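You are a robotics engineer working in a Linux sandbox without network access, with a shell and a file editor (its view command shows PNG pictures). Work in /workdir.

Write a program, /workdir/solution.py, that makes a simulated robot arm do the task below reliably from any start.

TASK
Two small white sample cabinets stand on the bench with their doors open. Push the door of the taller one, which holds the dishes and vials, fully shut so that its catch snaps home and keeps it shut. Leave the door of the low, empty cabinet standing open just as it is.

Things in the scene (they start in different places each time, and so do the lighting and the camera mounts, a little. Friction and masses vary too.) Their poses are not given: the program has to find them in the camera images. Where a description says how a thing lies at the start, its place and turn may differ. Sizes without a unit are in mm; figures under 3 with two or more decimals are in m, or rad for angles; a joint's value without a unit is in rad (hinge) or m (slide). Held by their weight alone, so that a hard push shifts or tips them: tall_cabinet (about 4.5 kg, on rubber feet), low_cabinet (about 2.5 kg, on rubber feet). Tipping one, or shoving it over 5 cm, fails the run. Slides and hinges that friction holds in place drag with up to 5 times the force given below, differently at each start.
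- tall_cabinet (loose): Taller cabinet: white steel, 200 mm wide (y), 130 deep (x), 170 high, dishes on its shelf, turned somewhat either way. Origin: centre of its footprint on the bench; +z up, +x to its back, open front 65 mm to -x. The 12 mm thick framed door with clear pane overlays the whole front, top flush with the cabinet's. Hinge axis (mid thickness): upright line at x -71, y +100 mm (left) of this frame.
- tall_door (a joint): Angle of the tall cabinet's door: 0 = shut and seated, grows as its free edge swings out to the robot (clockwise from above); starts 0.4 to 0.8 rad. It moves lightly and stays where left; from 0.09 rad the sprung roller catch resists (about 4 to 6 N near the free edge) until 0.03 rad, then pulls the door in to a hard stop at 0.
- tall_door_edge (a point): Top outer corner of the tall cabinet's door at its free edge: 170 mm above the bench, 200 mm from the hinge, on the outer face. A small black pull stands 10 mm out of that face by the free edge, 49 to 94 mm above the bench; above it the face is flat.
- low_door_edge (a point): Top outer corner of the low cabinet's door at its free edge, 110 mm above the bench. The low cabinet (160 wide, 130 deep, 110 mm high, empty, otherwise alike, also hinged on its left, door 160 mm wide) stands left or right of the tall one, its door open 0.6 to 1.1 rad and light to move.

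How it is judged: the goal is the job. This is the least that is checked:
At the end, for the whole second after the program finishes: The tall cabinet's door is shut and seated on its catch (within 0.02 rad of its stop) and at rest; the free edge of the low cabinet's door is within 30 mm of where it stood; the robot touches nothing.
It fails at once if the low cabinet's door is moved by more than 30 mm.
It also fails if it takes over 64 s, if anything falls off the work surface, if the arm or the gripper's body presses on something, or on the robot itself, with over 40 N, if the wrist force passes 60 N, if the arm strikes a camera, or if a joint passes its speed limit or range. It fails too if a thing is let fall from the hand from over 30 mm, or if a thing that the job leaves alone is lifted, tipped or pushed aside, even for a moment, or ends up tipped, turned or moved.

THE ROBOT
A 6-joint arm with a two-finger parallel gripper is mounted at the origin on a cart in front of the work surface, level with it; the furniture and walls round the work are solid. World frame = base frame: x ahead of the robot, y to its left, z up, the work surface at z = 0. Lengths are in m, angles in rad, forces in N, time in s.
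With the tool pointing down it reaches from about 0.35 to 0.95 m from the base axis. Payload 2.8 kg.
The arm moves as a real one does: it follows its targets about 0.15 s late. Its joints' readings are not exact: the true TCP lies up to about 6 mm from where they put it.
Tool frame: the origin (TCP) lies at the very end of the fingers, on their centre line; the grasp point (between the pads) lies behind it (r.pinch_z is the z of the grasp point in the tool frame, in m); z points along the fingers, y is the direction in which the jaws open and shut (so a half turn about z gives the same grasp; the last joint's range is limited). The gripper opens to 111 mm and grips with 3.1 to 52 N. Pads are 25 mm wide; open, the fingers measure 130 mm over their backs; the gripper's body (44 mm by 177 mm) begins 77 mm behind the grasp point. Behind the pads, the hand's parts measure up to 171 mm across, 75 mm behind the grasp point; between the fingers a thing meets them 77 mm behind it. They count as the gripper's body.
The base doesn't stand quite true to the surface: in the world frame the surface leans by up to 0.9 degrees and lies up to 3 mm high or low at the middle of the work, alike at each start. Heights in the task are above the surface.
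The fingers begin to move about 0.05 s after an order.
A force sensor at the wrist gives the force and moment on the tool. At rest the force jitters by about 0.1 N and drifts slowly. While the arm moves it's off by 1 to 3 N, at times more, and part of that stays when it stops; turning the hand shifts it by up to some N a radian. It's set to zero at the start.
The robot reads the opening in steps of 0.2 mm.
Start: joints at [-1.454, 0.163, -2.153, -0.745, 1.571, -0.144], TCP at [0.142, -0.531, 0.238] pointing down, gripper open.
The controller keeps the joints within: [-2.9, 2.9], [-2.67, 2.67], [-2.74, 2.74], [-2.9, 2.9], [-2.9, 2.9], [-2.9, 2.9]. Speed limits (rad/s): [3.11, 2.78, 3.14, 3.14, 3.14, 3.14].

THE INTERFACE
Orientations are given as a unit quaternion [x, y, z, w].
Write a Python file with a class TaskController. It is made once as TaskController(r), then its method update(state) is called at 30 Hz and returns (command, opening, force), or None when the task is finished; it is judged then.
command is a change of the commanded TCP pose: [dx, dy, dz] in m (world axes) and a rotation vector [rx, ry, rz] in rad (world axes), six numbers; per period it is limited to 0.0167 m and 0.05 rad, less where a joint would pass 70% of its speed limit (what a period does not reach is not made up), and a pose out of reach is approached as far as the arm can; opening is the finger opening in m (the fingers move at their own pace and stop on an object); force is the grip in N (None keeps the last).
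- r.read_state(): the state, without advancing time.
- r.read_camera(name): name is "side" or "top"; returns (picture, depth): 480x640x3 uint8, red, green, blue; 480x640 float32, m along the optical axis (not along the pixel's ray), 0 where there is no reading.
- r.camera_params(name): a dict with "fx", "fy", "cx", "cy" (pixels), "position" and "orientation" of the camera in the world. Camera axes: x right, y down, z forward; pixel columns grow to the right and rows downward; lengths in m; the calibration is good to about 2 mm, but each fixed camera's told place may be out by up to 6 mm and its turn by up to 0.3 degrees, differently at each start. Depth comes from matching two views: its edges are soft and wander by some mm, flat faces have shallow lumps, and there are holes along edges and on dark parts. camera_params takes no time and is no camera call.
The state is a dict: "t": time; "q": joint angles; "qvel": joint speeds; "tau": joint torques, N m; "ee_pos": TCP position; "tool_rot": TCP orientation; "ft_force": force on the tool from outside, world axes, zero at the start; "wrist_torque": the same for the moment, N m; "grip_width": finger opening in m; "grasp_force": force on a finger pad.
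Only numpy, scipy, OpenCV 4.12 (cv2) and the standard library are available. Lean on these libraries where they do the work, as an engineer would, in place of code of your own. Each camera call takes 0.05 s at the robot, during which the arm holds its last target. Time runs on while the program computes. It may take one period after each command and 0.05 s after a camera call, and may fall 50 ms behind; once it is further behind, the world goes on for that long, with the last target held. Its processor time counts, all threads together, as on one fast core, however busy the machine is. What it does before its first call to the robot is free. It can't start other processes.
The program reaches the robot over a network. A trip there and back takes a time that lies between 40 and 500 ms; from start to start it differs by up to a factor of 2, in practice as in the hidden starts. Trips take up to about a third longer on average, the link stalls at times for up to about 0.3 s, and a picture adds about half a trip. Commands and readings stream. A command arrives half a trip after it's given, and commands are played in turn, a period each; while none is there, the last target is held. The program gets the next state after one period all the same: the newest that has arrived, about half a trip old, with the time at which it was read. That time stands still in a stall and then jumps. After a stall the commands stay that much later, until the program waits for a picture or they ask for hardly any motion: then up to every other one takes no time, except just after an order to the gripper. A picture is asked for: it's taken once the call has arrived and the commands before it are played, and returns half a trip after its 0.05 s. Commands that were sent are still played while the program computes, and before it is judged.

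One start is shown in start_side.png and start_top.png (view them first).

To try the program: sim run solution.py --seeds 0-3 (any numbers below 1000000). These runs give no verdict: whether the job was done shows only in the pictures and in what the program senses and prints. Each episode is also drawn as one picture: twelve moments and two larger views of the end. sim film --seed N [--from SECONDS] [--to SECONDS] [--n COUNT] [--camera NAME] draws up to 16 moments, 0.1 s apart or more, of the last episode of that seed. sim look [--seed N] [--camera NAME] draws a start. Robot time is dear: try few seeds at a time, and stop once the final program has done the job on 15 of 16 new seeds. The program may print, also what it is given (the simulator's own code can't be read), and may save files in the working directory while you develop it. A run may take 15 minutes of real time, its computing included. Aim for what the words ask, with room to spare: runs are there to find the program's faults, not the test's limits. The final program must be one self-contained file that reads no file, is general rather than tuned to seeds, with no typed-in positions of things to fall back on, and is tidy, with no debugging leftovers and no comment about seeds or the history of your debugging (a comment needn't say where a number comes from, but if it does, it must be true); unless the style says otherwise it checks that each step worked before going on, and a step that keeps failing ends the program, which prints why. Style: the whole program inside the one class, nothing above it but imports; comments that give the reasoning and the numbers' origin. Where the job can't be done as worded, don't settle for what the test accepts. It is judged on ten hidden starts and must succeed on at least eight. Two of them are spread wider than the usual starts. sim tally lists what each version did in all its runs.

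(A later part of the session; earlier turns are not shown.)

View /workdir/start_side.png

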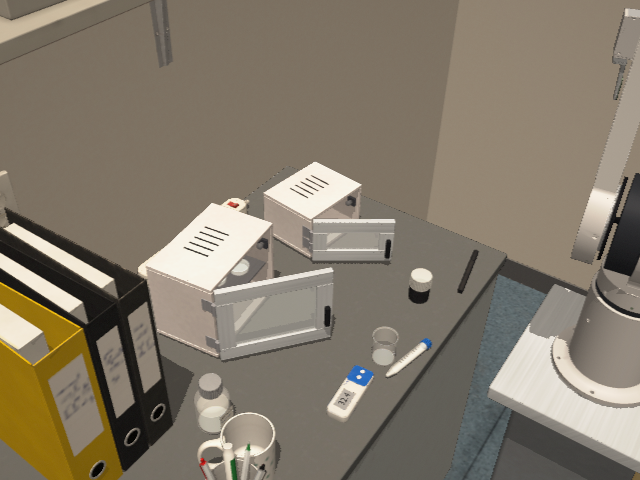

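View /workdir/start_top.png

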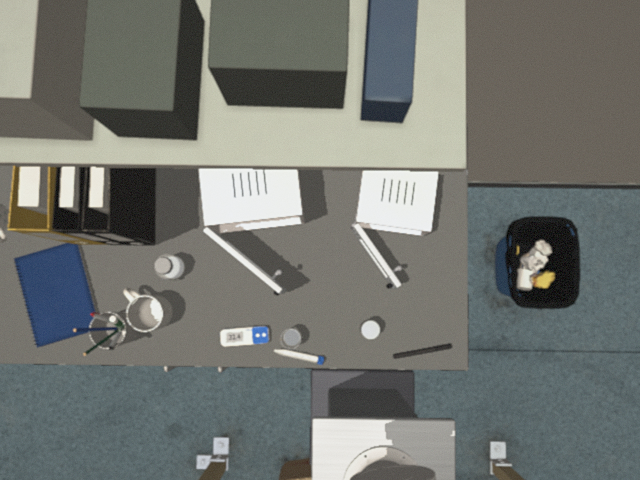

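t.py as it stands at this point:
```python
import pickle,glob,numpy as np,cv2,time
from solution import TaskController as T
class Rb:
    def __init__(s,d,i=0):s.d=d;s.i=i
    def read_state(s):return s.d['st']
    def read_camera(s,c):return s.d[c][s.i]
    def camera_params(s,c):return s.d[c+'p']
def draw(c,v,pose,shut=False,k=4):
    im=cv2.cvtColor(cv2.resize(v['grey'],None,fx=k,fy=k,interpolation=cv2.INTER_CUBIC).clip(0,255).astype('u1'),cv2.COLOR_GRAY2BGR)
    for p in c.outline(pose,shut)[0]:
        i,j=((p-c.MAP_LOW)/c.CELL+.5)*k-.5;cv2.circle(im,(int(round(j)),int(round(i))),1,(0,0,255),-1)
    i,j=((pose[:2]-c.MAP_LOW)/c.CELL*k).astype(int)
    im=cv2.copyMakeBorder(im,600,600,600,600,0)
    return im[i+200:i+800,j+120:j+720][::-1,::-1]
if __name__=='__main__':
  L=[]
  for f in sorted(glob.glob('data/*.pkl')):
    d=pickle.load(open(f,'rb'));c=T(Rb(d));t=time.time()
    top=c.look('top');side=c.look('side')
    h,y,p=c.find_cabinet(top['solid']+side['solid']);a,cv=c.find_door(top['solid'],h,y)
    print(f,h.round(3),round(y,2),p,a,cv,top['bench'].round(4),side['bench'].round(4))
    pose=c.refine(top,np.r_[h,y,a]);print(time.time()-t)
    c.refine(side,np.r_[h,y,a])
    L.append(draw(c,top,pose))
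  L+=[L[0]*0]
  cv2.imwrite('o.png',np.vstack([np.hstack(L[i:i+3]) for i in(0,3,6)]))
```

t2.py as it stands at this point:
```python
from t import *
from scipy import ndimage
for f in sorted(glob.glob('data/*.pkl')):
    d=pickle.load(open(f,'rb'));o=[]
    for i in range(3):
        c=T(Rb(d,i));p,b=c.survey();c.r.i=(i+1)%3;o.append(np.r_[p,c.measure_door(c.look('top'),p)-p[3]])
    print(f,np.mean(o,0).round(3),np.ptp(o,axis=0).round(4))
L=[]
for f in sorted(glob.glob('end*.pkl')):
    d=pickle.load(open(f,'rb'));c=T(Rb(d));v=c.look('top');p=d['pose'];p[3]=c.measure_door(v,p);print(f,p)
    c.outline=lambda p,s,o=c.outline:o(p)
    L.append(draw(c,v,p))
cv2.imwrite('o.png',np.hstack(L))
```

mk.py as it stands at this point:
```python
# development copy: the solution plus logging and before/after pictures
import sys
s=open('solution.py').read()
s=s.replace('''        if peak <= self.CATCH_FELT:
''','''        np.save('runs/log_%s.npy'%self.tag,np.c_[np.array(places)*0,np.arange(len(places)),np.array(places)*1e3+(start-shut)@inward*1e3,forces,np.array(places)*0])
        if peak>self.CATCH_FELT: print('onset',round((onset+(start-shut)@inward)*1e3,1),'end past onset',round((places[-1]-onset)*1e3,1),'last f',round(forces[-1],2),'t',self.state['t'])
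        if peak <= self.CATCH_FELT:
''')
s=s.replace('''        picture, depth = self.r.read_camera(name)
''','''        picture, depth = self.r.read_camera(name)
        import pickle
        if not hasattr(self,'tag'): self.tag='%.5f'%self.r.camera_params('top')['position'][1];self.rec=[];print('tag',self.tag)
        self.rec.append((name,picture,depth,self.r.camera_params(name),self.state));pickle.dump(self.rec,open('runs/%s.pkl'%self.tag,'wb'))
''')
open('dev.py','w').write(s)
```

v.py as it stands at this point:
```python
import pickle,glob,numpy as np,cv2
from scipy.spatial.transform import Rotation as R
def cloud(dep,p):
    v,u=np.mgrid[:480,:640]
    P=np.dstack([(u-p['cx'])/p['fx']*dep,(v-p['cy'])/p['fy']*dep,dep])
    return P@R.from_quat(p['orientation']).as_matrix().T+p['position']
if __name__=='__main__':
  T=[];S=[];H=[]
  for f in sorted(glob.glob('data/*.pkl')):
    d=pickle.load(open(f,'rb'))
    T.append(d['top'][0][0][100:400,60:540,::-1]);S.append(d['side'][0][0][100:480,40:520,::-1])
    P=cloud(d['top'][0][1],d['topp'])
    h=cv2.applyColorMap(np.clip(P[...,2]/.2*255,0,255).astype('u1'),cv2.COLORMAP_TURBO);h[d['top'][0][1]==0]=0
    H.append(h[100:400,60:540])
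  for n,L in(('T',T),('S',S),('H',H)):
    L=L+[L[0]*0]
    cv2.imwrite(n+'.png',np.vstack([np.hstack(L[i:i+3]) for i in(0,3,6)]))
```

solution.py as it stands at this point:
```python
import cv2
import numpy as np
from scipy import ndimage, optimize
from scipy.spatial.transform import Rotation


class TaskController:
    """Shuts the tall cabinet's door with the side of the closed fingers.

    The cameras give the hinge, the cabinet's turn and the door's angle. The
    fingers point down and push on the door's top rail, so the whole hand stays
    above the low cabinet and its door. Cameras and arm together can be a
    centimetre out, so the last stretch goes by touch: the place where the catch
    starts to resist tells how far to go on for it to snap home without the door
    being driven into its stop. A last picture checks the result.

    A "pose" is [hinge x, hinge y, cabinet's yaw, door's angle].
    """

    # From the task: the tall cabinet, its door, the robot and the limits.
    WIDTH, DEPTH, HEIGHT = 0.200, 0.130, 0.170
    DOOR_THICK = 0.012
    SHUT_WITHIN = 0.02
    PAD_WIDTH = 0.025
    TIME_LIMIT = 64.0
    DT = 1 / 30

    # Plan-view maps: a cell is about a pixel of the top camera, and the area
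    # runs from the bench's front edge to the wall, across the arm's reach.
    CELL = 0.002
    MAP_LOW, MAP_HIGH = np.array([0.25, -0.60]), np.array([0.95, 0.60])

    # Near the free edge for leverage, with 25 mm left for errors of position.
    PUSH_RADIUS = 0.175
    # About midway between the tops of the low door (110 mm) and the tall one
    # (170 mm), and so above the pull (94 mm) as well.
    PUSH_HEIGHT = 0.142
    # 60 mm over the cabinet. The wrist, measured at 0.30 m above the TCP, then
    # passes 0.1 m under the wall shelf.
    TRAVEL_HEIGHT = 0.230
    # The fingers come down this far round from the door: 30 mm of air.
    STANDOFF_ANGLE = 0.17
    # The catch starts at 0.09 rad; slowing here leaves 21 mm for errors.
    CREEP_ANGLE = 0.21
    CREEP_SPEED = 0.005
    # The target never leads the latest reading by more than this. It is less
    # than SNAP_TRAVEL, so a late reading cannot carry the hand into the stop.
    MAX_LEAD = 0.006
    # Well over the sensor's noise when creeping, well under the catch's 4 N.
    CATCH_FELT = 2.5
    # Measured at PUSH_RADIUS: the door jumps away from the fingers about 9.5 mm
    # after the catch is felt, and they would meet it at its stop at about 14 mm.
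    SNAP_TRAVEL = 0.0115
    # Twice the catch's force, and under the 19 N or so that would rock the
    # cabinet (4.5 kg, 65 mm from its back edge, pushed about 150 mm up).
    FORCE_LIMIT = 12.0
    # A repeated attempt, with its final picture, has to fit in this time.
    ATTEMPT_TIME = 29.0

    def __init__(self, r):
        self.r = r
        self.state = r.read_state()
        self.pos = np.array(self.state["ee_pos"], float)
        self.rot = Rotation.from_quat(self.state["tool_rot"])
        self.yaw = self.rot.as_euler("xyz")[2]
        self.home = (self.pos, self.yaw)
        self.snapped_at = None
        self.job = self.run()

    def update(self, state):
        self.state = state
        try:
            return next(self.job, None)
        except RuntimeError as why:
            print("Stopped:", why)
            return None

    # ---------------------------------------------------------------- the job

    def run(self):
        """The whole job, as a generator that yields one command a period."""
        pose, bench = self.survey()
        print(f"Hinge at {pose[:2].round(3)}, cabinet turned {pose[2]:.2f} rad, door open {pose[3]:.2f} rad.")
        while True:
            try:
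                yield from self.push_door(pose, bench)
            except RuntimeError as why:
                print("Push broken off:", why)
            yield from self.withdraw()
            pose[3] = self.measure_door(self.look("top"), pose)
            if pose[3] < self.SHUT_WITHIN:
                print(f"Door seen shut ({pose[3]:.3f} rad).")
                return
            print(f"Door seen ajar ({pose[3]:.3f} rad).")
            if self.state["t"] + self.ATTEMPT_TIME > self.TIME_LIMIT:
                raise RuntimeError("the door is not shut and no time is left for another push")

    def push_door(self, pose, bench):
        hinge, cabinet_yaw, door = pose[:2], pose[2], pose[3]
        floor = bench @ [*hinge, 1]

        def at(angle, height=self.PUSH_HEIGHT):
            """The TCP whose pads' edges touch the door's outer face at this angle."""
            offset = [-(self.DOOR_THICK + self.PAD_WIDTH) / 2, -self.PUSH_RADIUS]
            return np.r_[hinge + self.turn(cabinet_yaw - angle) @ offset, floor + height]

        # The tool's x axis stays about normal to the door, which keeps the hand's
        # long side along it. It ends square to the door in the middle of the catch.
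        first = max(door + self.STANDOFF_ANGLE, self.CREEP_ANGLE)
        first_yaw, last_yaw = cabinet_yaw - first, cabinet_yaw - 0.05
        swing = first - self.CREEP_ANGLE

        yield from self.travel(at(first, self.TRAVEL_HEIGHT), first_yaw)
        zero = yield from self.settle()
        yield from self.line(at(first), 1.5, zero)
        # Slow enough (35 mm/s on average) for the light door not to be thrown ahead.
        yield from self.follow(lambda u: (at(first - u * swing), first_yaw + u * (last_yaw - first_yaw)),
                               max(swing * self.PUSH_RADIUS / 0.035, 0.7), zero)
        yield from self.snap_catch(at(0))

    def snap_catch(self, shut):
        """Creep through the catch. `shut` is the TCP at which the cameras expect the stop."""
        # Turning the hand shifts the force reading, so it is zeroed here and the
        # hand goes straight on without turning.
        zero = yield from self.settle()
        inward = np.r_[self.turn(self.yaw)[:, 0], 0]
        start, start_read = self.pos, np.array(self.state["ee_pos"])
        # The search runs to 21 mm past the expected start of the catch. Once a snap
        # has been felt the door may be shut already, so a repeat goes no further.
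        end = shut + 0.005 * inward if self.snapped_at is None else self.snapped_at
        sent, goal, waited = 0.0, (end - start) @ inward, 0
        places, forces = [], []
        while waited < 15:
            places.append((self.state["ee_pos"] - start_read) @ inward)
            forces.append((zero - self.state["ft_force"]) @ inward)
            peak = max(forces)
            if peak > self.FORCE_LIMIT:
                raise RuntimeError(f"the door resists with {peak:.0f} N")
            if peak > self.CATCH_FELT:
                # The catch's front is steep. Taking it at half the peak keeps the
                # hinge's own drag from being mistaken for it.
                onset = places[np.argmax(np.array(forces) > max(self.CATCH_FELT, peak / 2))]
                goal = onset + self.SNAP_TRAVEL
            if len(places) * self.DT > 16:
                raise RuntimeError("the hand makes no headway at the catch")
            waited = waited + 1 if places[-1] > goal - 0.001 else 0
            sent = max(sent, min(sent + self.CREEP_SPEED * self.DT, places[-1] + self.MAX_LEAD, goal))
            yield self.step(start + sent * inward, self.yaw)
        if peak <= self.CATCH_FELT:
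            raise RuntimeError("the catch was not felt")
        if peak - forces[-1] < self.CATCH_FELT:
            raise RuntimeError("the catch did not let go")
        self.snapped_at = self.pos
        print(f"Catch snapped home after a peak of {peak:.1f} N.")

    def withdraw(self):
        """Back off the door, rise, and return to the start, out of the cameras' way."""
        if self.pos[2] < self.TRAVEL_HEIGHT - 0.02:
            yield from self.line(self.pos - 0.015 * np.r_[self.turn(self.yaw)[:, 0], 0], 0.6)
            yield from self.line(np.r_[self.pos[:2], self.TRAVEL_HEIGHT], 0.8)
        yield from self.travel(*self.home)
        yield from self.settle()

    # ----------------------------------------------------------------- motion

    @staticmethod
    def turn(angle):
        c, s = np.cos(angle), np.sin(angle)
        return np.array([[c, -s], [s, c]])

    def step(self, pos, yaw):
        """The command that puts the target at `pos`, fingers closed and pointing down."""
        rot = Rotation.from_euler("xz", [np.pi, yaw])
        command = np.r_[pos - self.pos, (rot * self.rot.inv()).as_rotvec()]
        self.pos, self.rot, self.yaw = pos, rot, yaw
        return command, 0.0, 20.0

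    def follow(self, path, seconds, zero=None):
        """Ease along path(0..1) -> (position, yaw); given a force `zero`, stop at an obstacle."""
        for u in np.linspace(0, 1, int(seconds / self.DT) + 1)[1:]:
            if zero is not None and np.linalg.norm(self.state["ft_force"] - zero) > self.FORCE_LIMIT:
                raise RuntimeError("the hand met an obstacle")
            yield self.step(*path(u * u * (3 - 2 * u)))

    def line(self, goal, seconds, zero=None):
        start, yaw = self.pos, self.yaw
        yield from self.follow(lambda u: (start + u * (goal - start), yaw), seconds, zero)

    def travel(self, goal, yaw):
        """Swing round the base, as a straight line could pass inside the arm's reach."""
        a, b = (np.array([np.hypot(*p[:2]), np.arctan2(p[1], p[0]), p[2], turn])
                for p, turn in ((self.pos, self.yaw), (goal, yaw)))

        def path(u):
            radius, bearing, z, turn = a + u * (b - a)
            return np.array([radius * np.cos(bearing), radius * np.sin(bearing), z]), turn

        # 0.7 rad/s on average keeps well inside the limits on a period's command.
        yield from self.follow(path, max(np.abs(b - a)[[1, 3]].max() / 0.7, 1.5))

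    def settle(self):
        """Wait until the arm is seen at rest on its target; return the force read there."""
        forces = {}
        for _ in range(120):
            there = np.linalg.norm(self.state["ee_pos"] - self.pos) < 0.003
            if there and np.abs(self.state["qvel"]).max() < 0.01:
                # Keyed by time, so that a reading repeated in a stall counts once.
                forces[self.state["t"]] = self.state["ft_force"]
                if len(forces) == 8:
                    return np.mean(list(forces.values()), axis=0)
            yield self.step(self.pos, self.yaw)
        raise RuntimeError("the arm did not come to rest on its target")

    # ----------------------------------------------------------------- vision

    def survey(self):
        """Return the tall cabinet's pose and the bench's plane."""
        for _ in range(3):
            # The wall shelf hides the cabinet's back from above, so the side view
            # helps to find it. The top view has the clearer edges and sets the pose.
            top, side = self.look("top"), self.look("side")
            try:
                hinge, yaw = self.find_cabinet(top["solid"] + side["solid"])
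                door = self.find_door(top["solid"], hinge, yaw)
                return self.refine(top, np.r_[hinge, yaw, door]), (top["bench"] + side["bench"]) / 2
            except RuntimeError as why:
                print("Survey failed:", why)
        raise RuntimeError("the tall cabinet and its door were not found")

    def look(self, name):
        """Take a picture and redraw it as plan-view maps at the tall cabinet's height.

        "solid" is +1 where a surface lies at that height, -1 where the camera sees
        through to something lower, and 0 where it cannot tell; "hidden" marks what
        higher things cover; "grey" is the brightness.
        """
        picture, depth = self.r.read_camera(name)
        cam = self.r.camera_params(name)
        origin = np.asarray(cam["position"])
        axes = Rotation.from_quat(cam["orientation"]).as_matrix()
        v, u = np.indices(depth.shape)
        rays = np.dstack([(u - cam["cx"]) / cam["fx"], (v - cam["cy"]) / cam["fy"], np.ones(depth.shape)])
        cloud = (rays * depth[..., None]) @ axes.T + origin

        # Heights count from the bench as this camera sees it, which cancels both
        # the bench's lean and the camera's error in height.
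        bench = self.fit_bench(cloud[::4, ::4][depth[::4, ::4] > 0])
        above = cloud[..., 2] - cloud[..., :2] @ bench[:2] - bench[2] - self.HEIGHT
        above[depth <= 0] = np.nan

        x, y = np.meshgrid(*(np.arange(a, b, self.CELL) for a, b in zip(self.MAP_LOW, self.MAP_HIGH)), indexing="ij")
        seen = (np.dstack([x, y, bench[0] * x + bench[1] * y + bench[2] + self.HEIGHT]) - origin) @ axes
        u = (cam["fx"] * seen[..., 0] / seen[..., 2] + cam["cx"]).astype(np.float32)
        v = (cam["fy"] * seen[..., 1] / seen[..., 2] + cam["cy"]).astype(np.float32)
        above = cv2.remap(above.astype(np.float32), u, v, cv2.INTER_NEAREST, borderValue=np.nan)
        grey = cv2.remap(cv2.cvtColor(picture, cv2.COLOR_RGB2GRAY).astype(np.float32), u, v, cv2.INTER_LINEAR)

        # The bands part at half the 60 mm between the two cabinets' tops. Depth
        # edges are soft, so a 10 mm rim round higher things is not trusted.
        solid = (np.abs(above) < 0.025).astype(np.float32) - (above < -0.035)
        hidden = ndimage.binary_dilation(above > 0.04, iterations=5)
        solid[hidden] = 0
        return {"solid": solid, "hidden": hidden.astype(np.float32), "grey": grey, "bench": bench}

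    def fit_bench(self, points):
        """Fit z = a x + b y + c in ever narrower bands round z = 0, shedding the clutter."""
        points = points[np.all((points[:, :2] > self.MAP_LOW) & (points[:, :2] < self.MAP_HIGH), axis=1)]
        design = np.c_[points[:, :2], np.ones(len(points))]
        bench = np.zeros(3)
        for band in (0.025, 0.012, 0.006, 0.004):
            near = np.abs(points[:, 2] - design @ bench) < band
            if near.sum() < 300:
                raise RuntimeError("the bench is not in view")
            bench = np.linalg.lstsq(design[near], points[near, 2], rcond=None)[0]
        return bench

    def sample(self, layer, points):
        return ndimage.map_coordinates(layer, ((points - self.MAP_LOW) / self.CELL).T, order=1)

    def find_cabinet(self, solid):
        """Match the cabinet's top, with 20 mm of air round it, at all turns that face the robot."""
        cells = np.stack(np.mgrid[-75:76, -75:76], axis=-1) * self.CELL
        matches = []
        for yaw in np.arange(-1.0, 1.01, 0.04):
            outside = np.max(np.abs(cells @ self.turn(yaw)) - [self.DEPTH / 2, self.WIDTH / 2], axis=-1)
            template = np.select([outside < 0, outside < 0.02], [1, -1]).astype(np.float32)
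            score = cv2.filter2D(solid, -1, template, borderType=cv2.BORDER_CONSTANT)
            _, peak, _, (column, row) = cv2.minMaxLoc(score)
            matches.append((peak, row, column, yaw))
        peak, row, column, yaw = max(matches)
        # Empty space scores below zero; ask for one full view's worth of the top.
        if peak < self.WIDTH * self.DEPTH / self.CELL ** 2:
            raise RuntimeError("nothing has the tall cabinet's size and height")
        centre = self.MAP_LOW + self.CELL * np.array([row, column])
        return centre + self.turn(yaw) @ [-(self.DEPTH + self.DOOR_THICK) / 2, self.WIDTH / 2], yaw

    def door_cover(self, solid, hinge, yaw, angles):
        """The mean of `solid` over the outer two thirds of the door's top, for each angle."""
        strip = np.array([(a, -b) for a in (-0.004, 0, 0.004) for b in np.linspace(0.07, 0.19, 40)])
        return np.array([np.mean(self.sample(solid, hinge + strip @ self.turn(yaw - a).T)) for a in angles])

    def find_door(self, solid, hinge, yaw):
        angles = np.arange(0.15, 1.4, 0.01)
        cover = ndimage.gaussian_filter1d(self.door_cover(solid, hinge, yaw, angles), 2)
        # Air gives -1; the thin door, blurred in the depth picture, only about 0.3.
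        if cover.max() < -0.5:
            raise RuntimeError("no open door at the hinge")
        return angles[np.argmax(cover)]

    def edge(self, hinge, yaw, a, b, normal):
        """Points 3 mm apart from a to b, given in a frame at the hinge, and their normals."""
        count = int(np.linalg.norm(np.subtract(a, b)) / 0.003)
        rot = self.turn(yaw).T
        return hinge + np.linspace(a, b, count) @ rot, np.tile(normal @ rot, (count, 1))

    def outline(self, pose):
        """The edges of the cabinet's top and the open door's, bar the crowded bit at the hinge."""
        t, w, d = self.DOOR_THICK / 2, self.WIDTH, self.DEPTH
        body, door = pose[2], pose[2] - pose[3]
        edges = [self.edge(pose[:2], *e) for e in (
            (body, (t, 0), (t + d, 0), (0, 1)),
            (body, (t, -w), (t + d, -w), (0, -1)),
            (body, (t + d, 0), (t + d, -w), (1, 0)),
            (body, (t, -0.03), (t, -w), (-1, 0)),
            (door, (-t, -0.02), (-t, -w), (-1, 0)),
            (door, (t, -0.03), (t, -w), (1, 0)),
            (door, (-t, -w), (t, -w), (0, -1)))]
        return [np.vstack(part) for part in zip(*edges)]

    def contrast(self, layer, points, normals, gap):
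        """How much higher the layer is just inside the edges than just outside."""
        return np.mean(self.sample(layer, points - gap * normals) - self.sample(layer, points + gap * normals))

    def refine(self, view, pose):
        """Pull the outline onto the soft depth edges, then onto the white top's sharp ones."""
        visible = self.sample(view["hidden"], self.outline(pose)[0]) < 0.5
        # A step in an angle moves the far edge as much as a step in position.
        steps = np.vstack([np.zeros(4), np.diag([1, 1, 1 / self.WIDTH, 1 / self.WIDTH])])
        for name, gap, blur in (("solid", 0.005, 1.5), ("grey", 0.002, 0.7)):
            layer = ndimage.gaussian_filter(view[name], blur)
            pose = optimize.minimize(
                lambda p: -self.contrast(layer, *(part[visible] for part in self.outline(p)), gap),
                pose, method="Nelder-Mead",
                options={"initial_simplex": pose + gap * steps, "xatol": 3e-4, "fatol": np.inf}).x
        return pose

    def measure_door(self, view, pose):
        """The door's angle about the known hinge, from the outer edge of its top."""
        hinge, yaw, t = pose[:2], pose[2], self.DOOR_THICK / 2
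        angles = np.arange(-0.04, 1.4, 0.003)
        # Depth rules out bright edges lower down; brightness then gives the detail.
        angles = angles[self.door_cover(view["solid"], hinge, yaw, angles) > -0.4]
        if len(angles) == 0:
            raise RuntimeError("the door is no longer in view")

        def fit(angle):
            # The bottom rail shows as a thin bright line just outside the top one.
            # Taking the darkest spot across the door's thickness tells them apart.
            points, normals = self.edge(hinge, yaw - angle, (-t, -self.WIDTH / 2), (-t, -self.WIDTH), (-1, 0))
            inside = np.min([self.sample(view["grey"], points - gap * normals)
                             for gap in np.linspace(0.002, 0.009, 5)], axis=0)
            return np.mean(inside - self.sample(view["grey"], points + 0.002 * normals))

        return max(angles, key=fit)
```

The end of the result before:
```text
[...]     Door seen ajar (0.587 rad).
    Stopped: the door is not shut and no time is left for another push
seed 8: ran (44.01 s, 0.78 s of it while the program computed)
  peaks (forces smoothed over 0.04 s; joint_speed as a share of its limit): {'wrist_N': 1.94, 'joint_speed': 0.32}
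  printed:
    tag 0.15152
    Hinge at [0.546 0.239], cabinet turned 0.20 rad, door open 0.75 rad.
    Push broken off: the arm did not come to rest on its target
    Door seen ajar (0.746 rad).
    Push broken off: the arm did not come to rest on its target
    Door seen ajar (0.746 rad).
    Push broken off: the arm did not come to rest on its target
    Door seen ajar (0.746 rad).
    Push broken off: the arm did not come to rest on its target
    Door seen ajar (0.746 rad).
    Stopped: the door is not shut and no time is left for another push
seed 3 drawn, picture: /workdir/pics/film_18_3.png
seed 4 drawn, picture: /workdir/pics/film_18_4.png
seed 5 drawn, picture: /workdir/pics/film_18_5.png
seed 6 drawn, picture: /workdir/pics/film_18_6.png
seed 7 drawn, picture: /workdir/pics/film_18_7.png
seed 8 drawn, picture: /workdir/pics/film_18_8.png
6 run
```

```bash
cd /workdir; cat > t3.py <<'E'
from t import *
np.set_printoptions(linewidth=200,suppress=True)
for f in sorted(glob.glob('end*.pkl')):
    d=pickle.load(open(f,'rb'));c=T(Rb(d));v=c.look('top');p=d['pose'];print(f)
    xs=np.arange(0.012,-0.03,-0.002);print((xs*1e3).round().astype(int))
    for y in(-.05,-.1,-.13,-.16,-.18,-.195):
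        print(c.sample(v['grey'],p[:2]+np.c_[xs,xs*0+y]@c.turn(p[2]).T).round().astype(int))
    print(c.door_cover(v['solid'],p[:2],p[2],np.arange(-.02,.12,.01)).round(2))
E
python3 t3.py
```

```text
end_0.106.pkl
[ 12  10   8   6   4   2   0  -2  -4  -6  -8 -10 -12 -14 -16 -18 -20 -22 -24 -26 -28]
[246 246 241 230 225 229 231 230 207 155 123 131 136 115  89  81  79  80  82  81  83]
[246 245 234 223 226 230 231 228 194 145 127 134 128 106  89  82  80  80  81  82  86]
[246 245 235 221 226 232 232 227 191 138 127 136 128 102  84  80  80  79  80  81  84]
[246 245 239 224 227 231 232 231 197 121  98 100 100  96  92 103 119 128 130 128 128]
[246 244 236 227 230 233 234 229 186 120  94  93  92  93  93 110 127 130 130 128 129]
[246 245 226 224 231 234 235 226 183 143 130 128 128 129 129 128 127 128 130 129 128]
[ 0.84  0.81  0.72  0.53  0.39  0.19 -0.05 -0.2  -0.42 -0.59 -0.66 -0.7  -0.76 -0.8 ]
end_0.299.pkl
[ 12  10   8   6   4   2   0  -2  -4  -6  -8 -10 -12 -14 -16 -18 -20 -22 -24 -26 -28]
[240 240 234 224 224 232 236 238 229 201 188 208 181 127 109 111 112 114 113 112 112]
[239 239 234 218 222 233 237 239 232 205 209 219 179 128 109 110 111 110 111 112 111]
[240 240 235 224 224 233 237 238 232 210 206 221 186 128 112 114 111 112 112 114 114]
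[240 240 236 222 220 231 236 238 231 197 204 224 181 125 110 112 113 111 113 114 111]
[238 238 235 221 220 231 234 237 235 188 134 120 116 111 110 110 113 113 112 111 113]
[240 241 236 223 218 231 236 238 236 202 149 122  95  70  61  78 104 114 115 113 112]
[ 0.79  0.75  0.67  0.52  0.36  0.13 -0.11 -0.23 -0.47 -0.64 -0.69 -0.79 -0.85 -0.89]
end_0.405.pkl
[ 12  10   8   6   4   2   0  -2  -4  -6  -8 -10 -12 -14 -16 -18 -20 -22 -24 -26 -28]
[244 243 236 228 231 238 240 236 212 153 103 103 114 118 124 133 120  90  79  75  74]
[244 242 232 224 231 237 239 237 211 147 104 105 114 120 131 136 118  93  80  75  74]
[244 243 233 225 231 236 239 237 207 144 106 107 115 121 130 133 117  93  80  77  75]
[244 242 234 225 230 236 238 237 216 141  98 107 113 119 134 139 117  89  80  76  77]
[243 243 236 220 229 234 237 239 211 144 100  88  88  87  88  92  92  84  78  75  75]
[244 243 234 223 228 235 238 237 209 142  97  88  84  71  53  40  36  29  24  41  57]
[ 0.98  0.95  0.87  0.75  0.61  0.43  0.21  0.01 -0.2  -0.43 -0.61 -0.68 -0.75 -0.83]
```

```bash
cd /workdir; python3 - <<'E'
s=open('solution.py').read()
a=s.index("    def measure_door")
s=s[:a]+'''    def measure_door(self, view, pose):
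        """The door's angle about the known hinge, from the outer edge of its top."""
        hinge, yaw, t = pose[:2], pose[2], self.DOOR_THICK / 2
        # Depth narrows the choice to where something stands at the door's height.
        angles = np.arange(-0.04, 1.4, 0.002)
        angles = angles[self.door_cover(view["solid"], hinge, yaw, angles) > -0.2]
        if len(angles) == 0:
            raise RuntimeError("the door is no longer in view")
        # Upright faces, bench and pull are all much darker than the white top;
        # levelling them leaves the top's edge as the only strong one.
        grey = np.maximum(view["grey"], 0.65 * np.median(view["grey"][view["solid"] > 0]))
        # Only the stretch by the free edge is used: along the pane the bottom
        # rail shows as a second bright line.
        ends = (-t, 0.020 - self.WIDTH), (-t, 0.003 - self.WIDTH)
        return max(angles, key=lambda a: self.contrast(grey, *self.edge(hinge, yaw - a, *ends, (-1, 0)), self.CELL))
'''
s=s.replace('''        # 0.7 rad/s on average keeps well inside the limits on a period's command.
        yield from self.follow(path, max(np.abs(b - a)[[1, 3]].max() / 0.7, 1.5))
''','''        # Easing peaks at 1.5 times the mean speed, so means of 0.25 m/s and 0.7 rad/s
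        # use at most three quarters of a period's limits (0.0167 m and 0.05 rad).
        change = np.abs(b - a)
        length = np.linalg.norm(change[:3] * [1, max(a[0], b[0]), 1])
        yield from self.follow(path, max(length / 0.25, change[3] / 0.7, 1.5))
''')
open('solution.py','w').write(s)
E
python3 t2.py; python3 mk.py; sim run dev.py --seeds 3-5
```

```text
data/0_873.pkl [ 0.558  0.299 -0.305  0.774 -0.006] [0.0001 0.0001 0.0006 0.001  0.0018]
data/1_877.pkl [ 0.54   0.046  0.329  0.605 -0.007] [0.0001 0.0002 0.0038 0.0039 0.0002]
data/2_874.pkl [ 0.55   0.106  0.191  0.722 -0.004] [0.0001 0.     0.0004 0.0002 0.0002]
data/3_875.pkl [ 0.542  0.405  0.239  0.664 -0.004] [0.     0.0001 0.0007 0.0006 0.0019]
data/4_911.pkl [ 0.583  0.333 -0.266  0.776 -0.008] [0.     0.     0.0005 0.0004 0.0004]
data/5_908.pkl [ 0.587  0.372 -0.334  0.619 -0.004] [0.0005 0.0004 0.0055 0.006  0.0003]
data/6_914.pkl [ 0.493  0.085  0.584  0.566 -0.   ] [0.     0.     0.0003 0.0001 0.0001]
data/7_917.pkl [ 0.595  0.198 -0.093  0.587 -0.005] [0.0001 0.0001 0.0004 0.0008 0.0008]
end_0.106.pkl [ 0.54974283  0.10587436  0.18990714 -0.014     ]
end_0.299.pkl [ 5.58218357e-01  2.98967549e-01 -3.04893765e-01  3.46944695e-17]
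end_0.405.pkl [ 0.54162985  0.40523382  0.23874973 -0.008     ]
seed 3: ran (24.88 s, 0.85 s of it while the program computed)
  peaks (forces smoothed over 0.04 s; joint_speed as a share of its limit): {'wrist_N': 7.28, 'joint_speed': 0.21}
  printed:
    tag 0.13870
    Hinge at [0.54  0.046], cabinet turned 0.33 rad, door open 0.60 rad.
    onset -14.4 end past onset 11.5 last f -0.98 t 17.9333
    Catch snapped home after a peak of 5.2 N.
    Door seen shut (-0.004 rad).
seed 4: ran (28.67 s, 0.66 s of it while the program computed)
  peaks (forces smoothed over 0.04 s; joint_speed as a share of its limit): {'wrist_N': 8.83, 'joint_speed': 0.22}
  printed:
    tag 0.14498
    Hinge at [0.587 0.371], cabinet turned -0.33 rad, door open 0.62 rad.
    onset -9.9 end past onset 11.5 last f -0.69 t 20.6333
    Catch snapped home after a peak of 5.6 N.
    Door seen shut (0.000 rad).
seed 5: ran (28.93 s, 0.73 s of it while the program computed)
  peaks (forces smoothed over 0.04 s; joint_speed as a share of its limit): {'wrist_N': 8.12, 'joint_speed': 0.22}
  printed:
    tag 0.14503
    Hinge at [0.583 0.333], cabinet turned -0.27 rad, door open 0.78 rad.
    onset -13.9 end past onset 11.5 last f -0.47 t 20.775
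    Catch snapped home after a peak of 5.4 N.
    Door seen shut (-0.002 rad).
seed 3 drawn, picture: /workdir/pics/film_21_3.png
seed 4 drawn, picture: /workdir/pics/film_21_4.png
seed 5 drawn, picture: /workdir/pics/film_21_5.png
3 run
```

```bash
cd /workdir; python3 - <<'E'
s=open('solution.py').read()
s=s.replace("    SHUT_WITHIN = 0.02\n","")
s=s.replace("    # A repeated attempt","    # The task's 0.02 rad, less the 0.005 rad or so by which pictures read low.\n    SHUT_WITHIN = 0.015\n    # A repeated attempt")
open('solution.py','w').write(s)
E
python3 mk.py; python3 - <<'E'
s=open('dev.py').read()
s=s.replace("goal = onset + self.SNAP_TRAVEL","goal = onset + (self.SNAP_TRAVEL if len(self.rec)>2 else 0.002)")
s=s.replace("            yield self.step(*path(u * u * (3 - 2 * u)))\n","            if zero is not None: FF.append(np.linalg.norm(self.state['ft_force']-zero))\n            yield self.step(*path(u * u * (3 - 2 * u)))\n        if FF: print('guard',np.round(FF[::3],1).tolist(),max(FF))\n")
s=s.replace("        for u in np.linspace(0, 1,","        FF=[]\n        for u in np.linspace(0, 1,")
open('dev2.py','w').write(s)
E
sim run dev2.py --seeds 7-8
cat > t4.py <<'E'
from t import *
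from v import cloud
L=[]
for tag in('0.13870','0.14498','0.14503','0.15570','0.15152'):
    r=pickle.load(open('runs/%s.pkl'%tag,'rb'))
    L.append(np.clip(cv2.absdiff(r[0][1],r[-1][1]).astype(int)*3,0,255).astype('u1')[130:380,60:540])
cv2.imwrite('o.png',np.vstack([np.hstack(L[:3]),np.hstack(L[3:]+[L[0]*0])]))
for f in sorted(glob.glob('data/*.pkl')):
    d=pickle.load(open(f,'rb'));p0,_=T(Rb(d)).survey();o=[]
    for sh in(12,22):
        e=dict(d);im,dep=[a.copy() for a in d['top'][0]]
        row=int(np.argmax(cloud(dep,d['topp'])[100:,300,2].clip(0)*(dep[100:,300]>0)+(dep[100:,300]==0)<.3))+100+3
        for a in(im,dep):a[sh:row+sh]=a[:row].copy()
        e['top']=[(im,dep)]
        try:o.append((T(Rb(e)).survey()[0]-p0).round(3))
        except Exception as x:o.append(x)
    print(f,row,*o)
E
python3 t4.py
```

View /workdir/o.png

```text
seed 7: ran (42.93 s, 1.17 s of it while the program computed)
  peaks (forces smoothed over 0.04 s; joint_speed as a share of its limit): {'wrist_N': 8.61, 'joint_speed': 0.22}
  printed:
    tag 0.15570
    Hinge at [0.595 0.198], cabinet turned -0.09 rad, door open 0.59 rad.
    guard [0.1, 0.1, 0.1, 0.1, 0.1, 0.2, 0.7, 0.4, 0.3, 0.7, 0.7, 1.0, 0.3, 0.2, 0.6] 1.0286886744819446
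    guard [0.5, 0.4, 0.3, 0.6, 0.4, 0.2, 0.4, 0.2, 0.5, 0.2, 0.8, 0.4, 0.5, 0.3, 0.2, 1.5, 1.3, 1.6, 1.0, 1.3, 1.8, 2.0, 1.7, 1.8, 1.7, 1.4, 1.5, 1.6] 3.151377385500146
    onset -16.6 end past onset 2.7 last f 5.07 t 16.1417
    Push broken off: the catch did not let go
    Door seen ajar (0.082 rad).
    guard [0.2, 0.1, 0.1, 0.0, 0.3, 0.3, 0.3, 0.9, 0.4, 0.3, 0.6, 0.4, 0.3, 0.3, 1.2] 1.1932607107996054
    guard [0.4, 0.7, 0.7, 0.5, 0.5, 0.3, 0.5] 0.8125231564714862
    onset -16.7 end past onset 11.5 last f -0.04 t 35.775
    Catch snapped home after a peak of 6.0 N.
    Door seen shut (-0.006 rad).
seed 8: ran (47.51 s, 0.93 s of it while the program computed)
  peaks (forces smoothed over 0.04 s; joint_speed as a share of its limit): {'wrist_N': 7.44, 'joint_speed': 0.22}
  printed:
    tag 0.15152
    Hinge at [0.546 0.239], cabinet turned 0.20 rad, door open 0.75 rad.
    guard [0.0, 0.1, 0.1, 0.1, 0.1, 0.3, 0.8, 0.6, 1.0, 0.9, 0.9, 1.2, 0.3, 0.6, 0.8] 1.208037546521983
    guard [0.4, 0.5, 0.8, 0.6, 0.2, 0.4, 0.5, 0.4, 0.2, 0.7, 0.9, 0.7, 0.6, 0.6, 0.7, 0.7, 0.8, 0.9, 1.1, 0.9, 1.1, 0.9, 0.7, 0.6, 1.2, 1.3, 1.1, 1.7, 1.7, 1.2, 1.2, 2.2, 2.2, 1.9, 2.2] 2.505389325990472
    onset -11.9 end past onset 2.7 last f 4.63 t 18.6417
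    Push broken off: the catch did not let go
    Door seen ajar (0.082 rad).
    guard [0.0, 0.1, 0.1, 0.1, 0.1, 0.3, 0.1, 0.3, 0.2, 0.6, 0.4, 0.2, 0.7, 0.5, 0.4] 0.7605468523507256
    guard [0.4, 0.6, 0.4, 0.4, 0.5, 0.2, 0.1] 1.0075765925100775
    onset -11.8 end past onset 11.5 last f 0.27 t 39.95
    Catch snapped home after a peak of 6.2 N.
    Door seen shut (-0.004 rad).
seed 7 drawn, picture: /workdir/pics/film_23_7.png
seed 8 drawn, picture: /workdir/pics/film_23_8.png
2 run
data/0_873.pkl 173 [ 0.     0.    -0.004 -0.004] [ 0.    -0.    -0.004 -0.004]
data/1_877.pkl 169 [-0.     0.    -0.    -0.001] [ 0.     0.    -0.002 -0.003]
data/2_874.pkl 161 [ 0.     0.    -0.004 -0.003] [ 0.     0.    -0.005 -0.003]
data/3_875.pkl 164 [-0.     0.    -0.001 -0.001] [-0.     0.    -0.    -0.001]
data/4_911.pkl 167 [-0.    -0.     0.001  0.001] [-0.    -0.     0.001  0.001]
data/5_908.pkl 182 [ 0.     0.    -0.    -0.001] [ 0.     0.    -0.001 -0.003]
data/6_914.pkl 163 [-0. -0.  0. -0.] [-0. -0.  0. -0.]
data/7_917.pkl 166 [-0.    -0.     0.     0.002] [-0.    -0.001  0.002  0.004]
```

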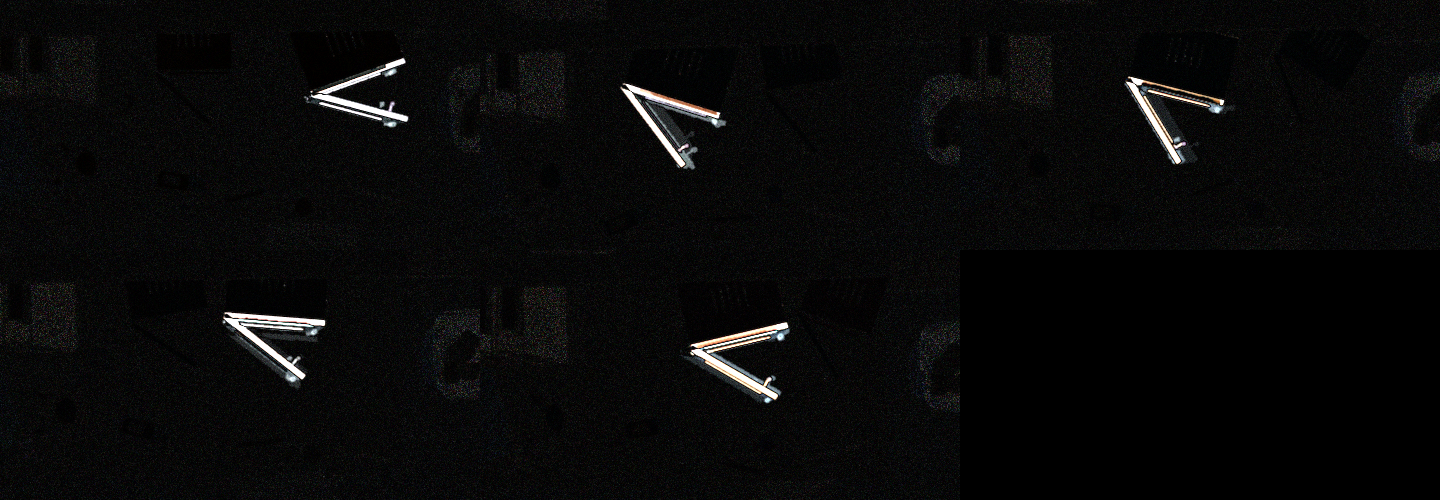

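```bash
cd /workdir; sim run solution.py --seeds 100-107 | grep -v drawn
```

```text
seed 100: ran (26.79 s, 0.7 s of it while the program computed)
  peaks (forces smoothed over 0.04 s; joint_speed as a share of its limit): {'wrist_N': 7.97, 'joint_speed': 0.22}
  printed:
    Hinge at [0.616 0.298], cabinet turned -0.23 rad, door open 0.48 rad.
    Catch snapped home after a peak of 5.0 N.
    Door seen shut (-0.004 rad).
seed 101: ran (25.35 s, 0.66 s of it while the program computed)
  peaks (forces smoothed over 0.04 s; joint_speed as a share of its limit): {'wrist_N': 7.38, 'joint_speed': 0.22}
  printed:
    Hinge at [0.509 0.139], cabinet turned 0.21 rad, door open 0.63 rad.
    Catch snapped home after a peak of 5.8 N.
    Door seen shut (-0.002 rad).
seed 102: ran (24.53 s, 0.74 s of it while the program computed)
  peaks (forces smoothed over 0.04 s; joint_speed as a share of its limit): {'wrist_N': 7.73, 'joint_speed': 0.22}
  printed:
    Hinge at [0.509 0.155], cabinet turned 0.27 rad, door open 0.65 rad.
    Catch snapped home after a peak of 5.8 N.
    Door seen shut (-0.008 rad).
seed 103: ran (24.95 s, 0.85 s of it while the program computed)
  peaks (forces smoothed over 0.04 s; joint_speed as a share of its limit): {'wrist_N': 8.11, 'joint_speed': 0.21}
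  printed:
    Hinge at [0.606 0.052], cabinet turned -0.09 rad, door open 0.57 rad.
    Catch snapped home after a peak of 5.6 N.
    Door seen shut (-0.006 rad).
seed 104: ran (28.81 s, 0.78 s of it while the program computed)
  peaks (forces smoothed over 0.04 s; joint_speed as a share of its limit): {'wrist_N': 9.01, 'joint_speed': 0.23}
  printed:
    Hinge at [0.571 0.303], cabinet turned -0.51 rad, door open 0.73 rad.
    Catch snapped home after a peak of 5.8 N.
    Door seen shut (-0.006 rad).
seed 105: ran (22.61 s, 0.68 s of it while the program computed)
  peaks (forces smoothed over 0.04 s; joint_speed as a share of its limit): {'wrist_N': 7.07, 'joint_speed': 0.21}
  printed:
    Hinge at [0.526 0.077], cabinet turned 0.61 rad, door open 0.61 rad.
    Catch snapped home after a peak of 5.8 N.
    Door seen shut (-0.012 rad).
seed 106: ran (26.16 s, 0.72 s of it while the program computed)
  peaks (forces smoothed over 0.04 s; joint_speed as a share of its limit): {'wrist_N': 6.92, 'joint_speed': 0.22}
  printed:
    Hinge at [0.558 0.168], cabinet turned 0.14 rad, door open 0.54 rad.
    Catch snapped home after a peak of 5.7 N.
    Door seen shut (-0.006 rad).
seed 107: ran (26.92 s, 0.82 s of it while the program computed)
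  peaks (forces smoothed over 0.04 s; joint_speed as a share of its limit): {'wrist_N': 8.03, 'joint_speed': 0.22}
  printed:
    Hinge at [0.54  0.373], cabinet turned -0.29 rad, door open 0.50 rad.
    Catch snapped home after a peak of 5.7 N.
    Door seen shut (-0.008 rad).
8 run
```

```bash
cd /workdir; sim run solution.py --seeds 108-115 | grep -v drawn; sim tally; python3 - <<'E'
import cv2,glob,numpy as np
L=[]
for s in range(100,116):
    im=cv2.imread(glob.glob('pics/film_*_%d.png'%s)[0])
    a=cv2.resize(im[30:225,40:260],(254,225));b=cv2.resize(im[480:675,940:1160],(254,225));c=im[800:1025,130:460]
    t=np.hstack([a,b,c]).copy();cv2.putText(t,str(s),(5,20),0,.6,(0,255,255),2);L.append(t)
cv2.imwrite('o.png',np.vstack([np.hstack(L[i:i+2]) for i in range(0,16,2)]))
E
```

View /workdir/o.png

```text
seed 108: ran (24.92 s, 0.83 s of it while the program computed)
  peaks (forces smoothed over 0.04 s; joint_speed as a share of its limit): {'wrist_N': 6.94, 'joint_speed': 0.22}
  printed:
    Hinge at [0.596 0.062], cabinet turned -0.06 rad, door open 0.77 rad.
    Catch snapped home after a peak of 5.3 N.
    Door seen shut (-0.008 rad).
seed 109: ran (26.38 s, 0.78 s of it while the program computed)
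  peaks (forces smoothed over 0.04 s; joint_speed as a share of its limit): {'wrist_N': 8.87, 'joint_speed': 0.23}
  printed:
    Hinge at [0.54 0.28], cabinet turned -0.43 rad, door open 0.45 rad.
    Catch snapped home after a peak of 5.3 N.
    Door seen shut (-0.004 rad).
seed 110: ran (29.96 s, 0.83 s of it while the program computed)
  peaks (forces smoothed over 0.04 s; joint_speed as a share of its limit): {'wrist_N': 8.49, 'joint_speed': 0.22}
  printed:
    Hinge at [0.582 0.353], cabinet turned -0.13 rad, door open 0.78 rad.
    Catch snapped home after a peak of 5.6 N.
    Door seen shut (-0.004 rad).
seed 111: ran (28.52 s, 1.3 s of it while the program computed)
  peaks (forces smoothed over 0.04 s; joint_speed as a share of its limit): {'wrist_N': 7.64, 'joint_speed': 0.22}
  printed:
    Hinge at [0.582 0.197], cabinet turned -0.01 rad, door open 0.70 rad.
    Catch snapped home after a peak of 5.3 N.
    Door seen shut (0.000 rad).
seed 112: ran (24.28 s, 1.02 s of it while the program computed)
  peaks (forces smoothed over 0.04 s; joint_speed as a share of its limit): {'wrist_N': 7.18, 'joint_speed': 0.22}
  printed:
    Hinge at [0.488 0.147], cabinet turned 0.37 rad, door open 0.56 rad.
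    Catch snapped home after a peak of 5.4 N.
    Door seen shut (-0.008 rad).
seed 113: ran (24.87 s, 0.82 s of it while the program computed)
  peaks (forces smoothed over 0.04 s; joint_speed as a share of its limit): {'wrist_N': 7.57, 'joint_speed': 0.22}
  printed:
    Hinge at [0.569 0.166], cabinet turned 0.21 rad, door open 0.57 rad.
    Catch snapped home after a peak of 5.7 N.
    Door seen shut (-0.004 rad).
seed 114: ran (27.13 s, 0.82 s of it while the program computed)
  peaks (forces smoothed over 0.04 s; joint_speed as a share of its limit): {'wrist_N': 7.34, 'joint_speed': 0.22}
  printed:
    Hinge at [0.463 0.178], cabinet turned 0.48 rad, door open 0.68 rad.
    Catch snapped home after a peak of 5.5 N.
    Door seen shut (-0.010 rad).
seed 115: ran (26.17 s, 0.99 s of it while the program computed)
  peaks (forces smoothed over 0.04 s; joint_speed as a share of its limit): {'wrist_N': 7.77, 'joint_speed': 0.22}
  printed:
    Hinge at [0.557 0.038], cabinet turned -0.12 rad, door open 0.71 rad.
    Catch snapped home after a peak of 5.6 N.
    Door seen shut (-0.004 rad).
8 run
version 1, grab.py: 8 runs, on seeds 0-7; peak wrist force 0 N, highest fall 0 mm, largest shift of a thing to be left alone 0 mm
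version 2, hov.py: 1 runs, on seeds 0; peak wrist force 1 N, highest fall 0 mm, largest shift of a thing to be left alone 0 mm
version 3, exp.py: 3 runs, on seeds 0-2; peak wrist force 39 N, highest fall 0 mm, largest shift of a thing to be left alone 0 mm
version 4, dev.py: 6 runs, on seeds 3-8; peak wrist force 3 N, highest fall 0 mm, largest shift of a thing to be left alone 0 mm
version 5, dev.py: 3 runs, on seeds 3-5; peak wrist force 9 N, highest fall 0 mm, largest shift of a thing to be left alone 0 mm
version 6, dev2.py: 2 runs, on seeds 7-8; peak wrist force 9 N, highest fall 0 mm, largest shift of a thing to be left alone 0 mm
version 7, solution.py as it stands: 16 runs, on seeds 100-115; peak wrist force 9 N, highest fall 0 mm, largest shift of a thing to be left alone 0 mm
```

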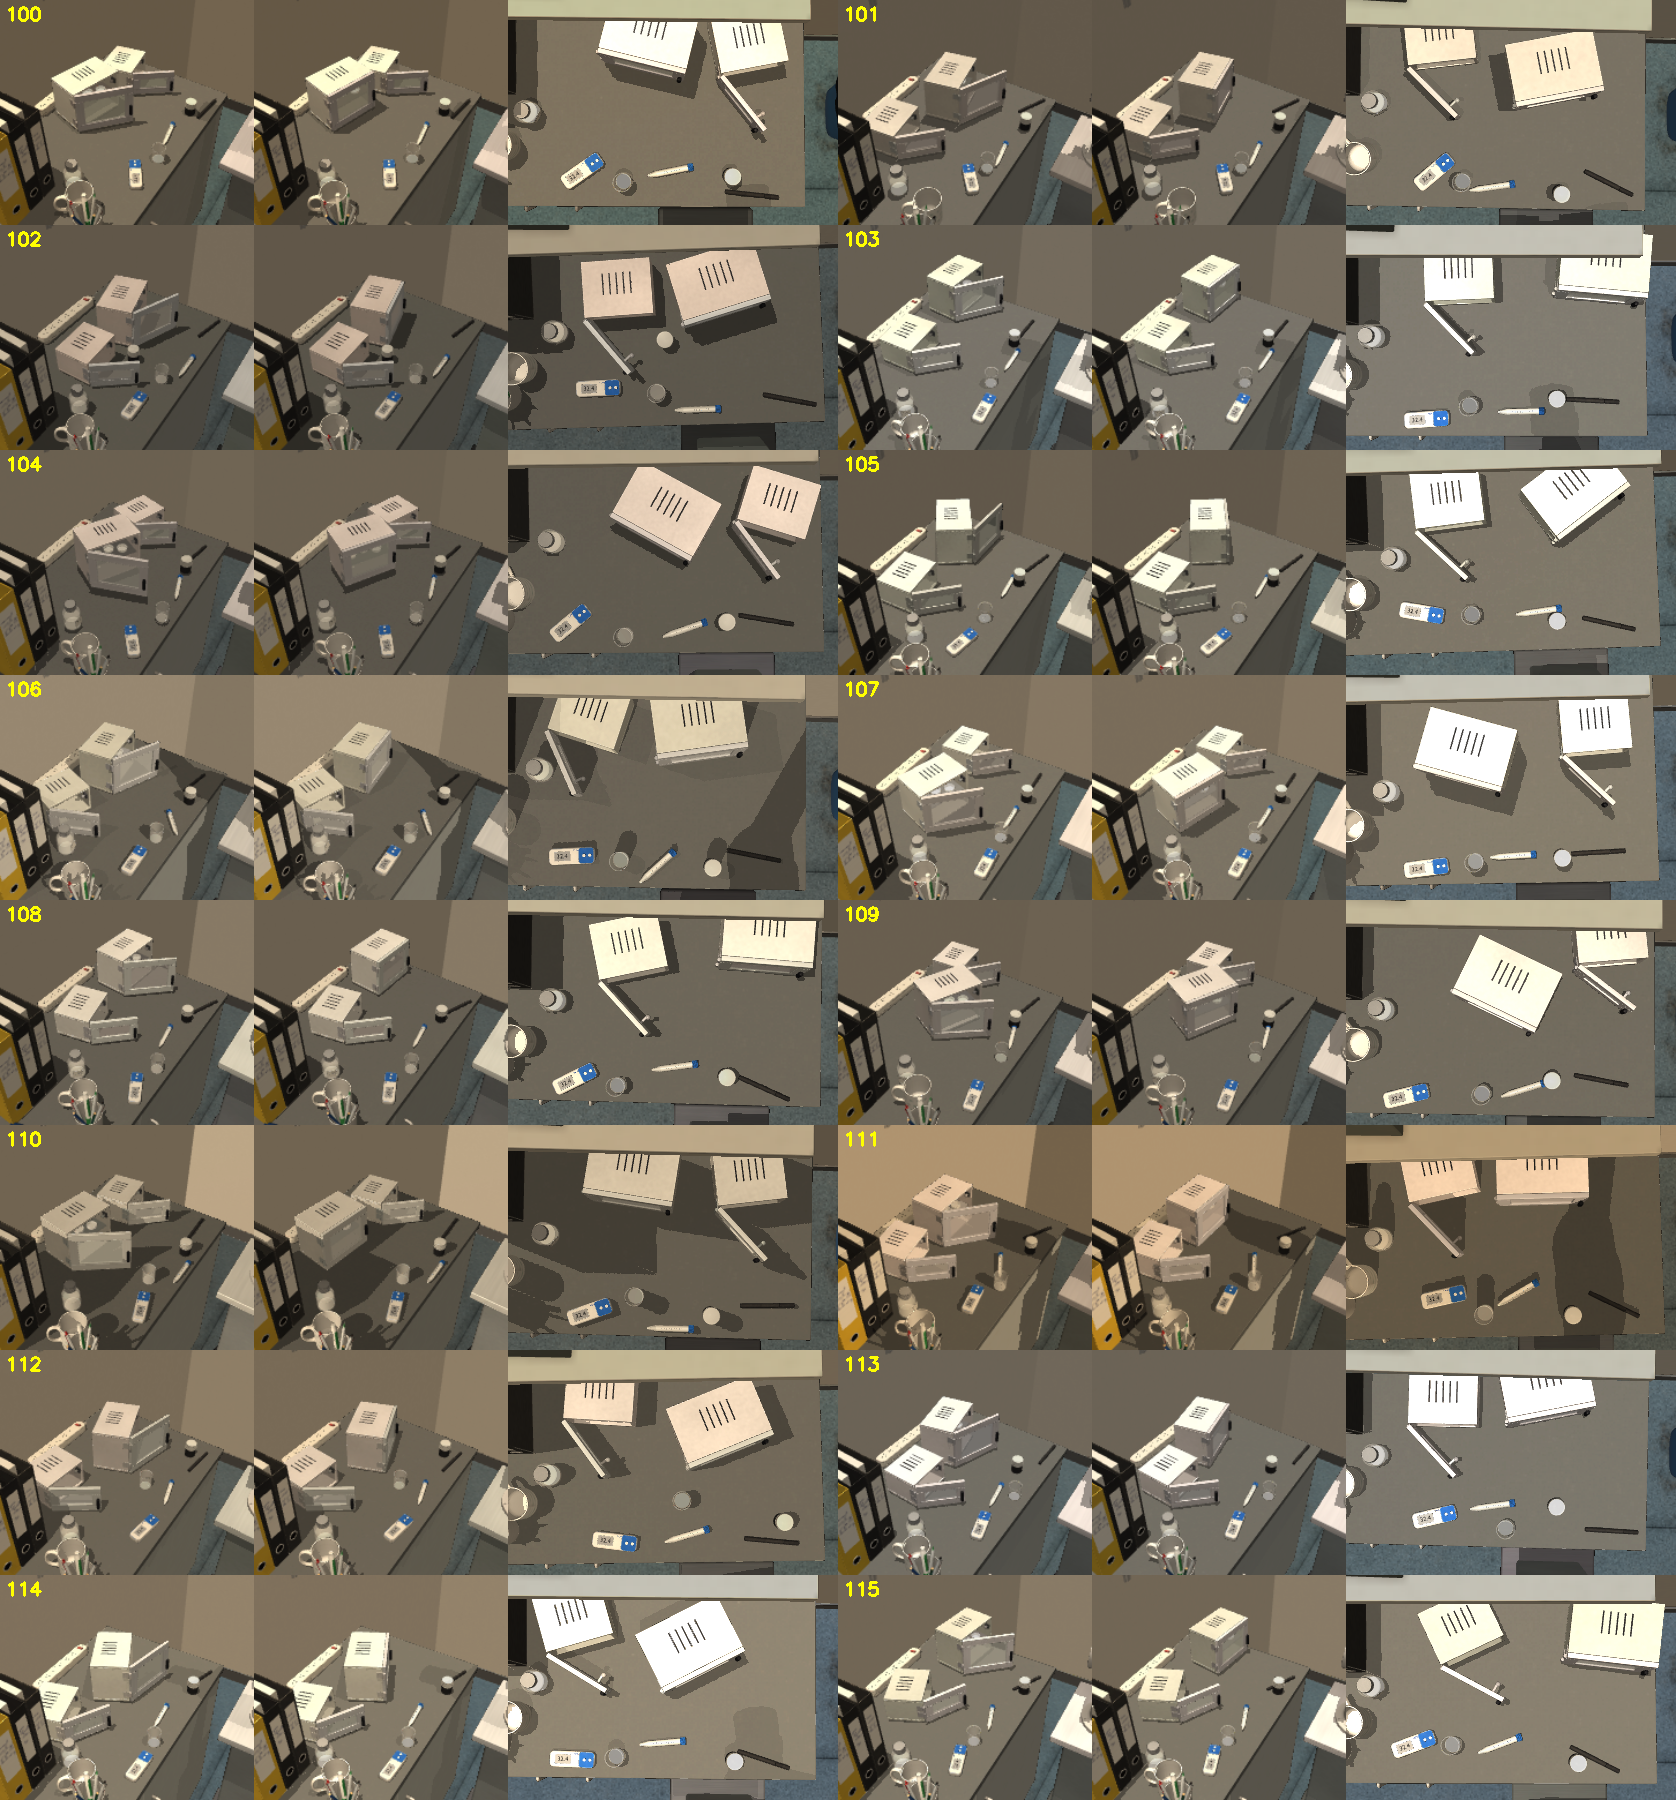

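```bash
cd /workdir; mkdir -p dev && mv data runs *.pkl *.npy [HSTopz].png xz.png grab.py hov.py exp.py dev.py dev2.py mk.py pl.py g.py v.py t*.py dev/; rm -rf __pycache__; grep -nE "seed|pickle|open\(|np\.save|debug" solution.py; ls; sim tally | tail -1
```

```text
dev
pics
solution.py
start_side.png
start_top.png
version 7, solution.py as it stands: 16 runs, on seeds 100-115; peak wrist force 9 N, highest fall 0 mm, largest shift of a thing to be left alone 0 mm
```

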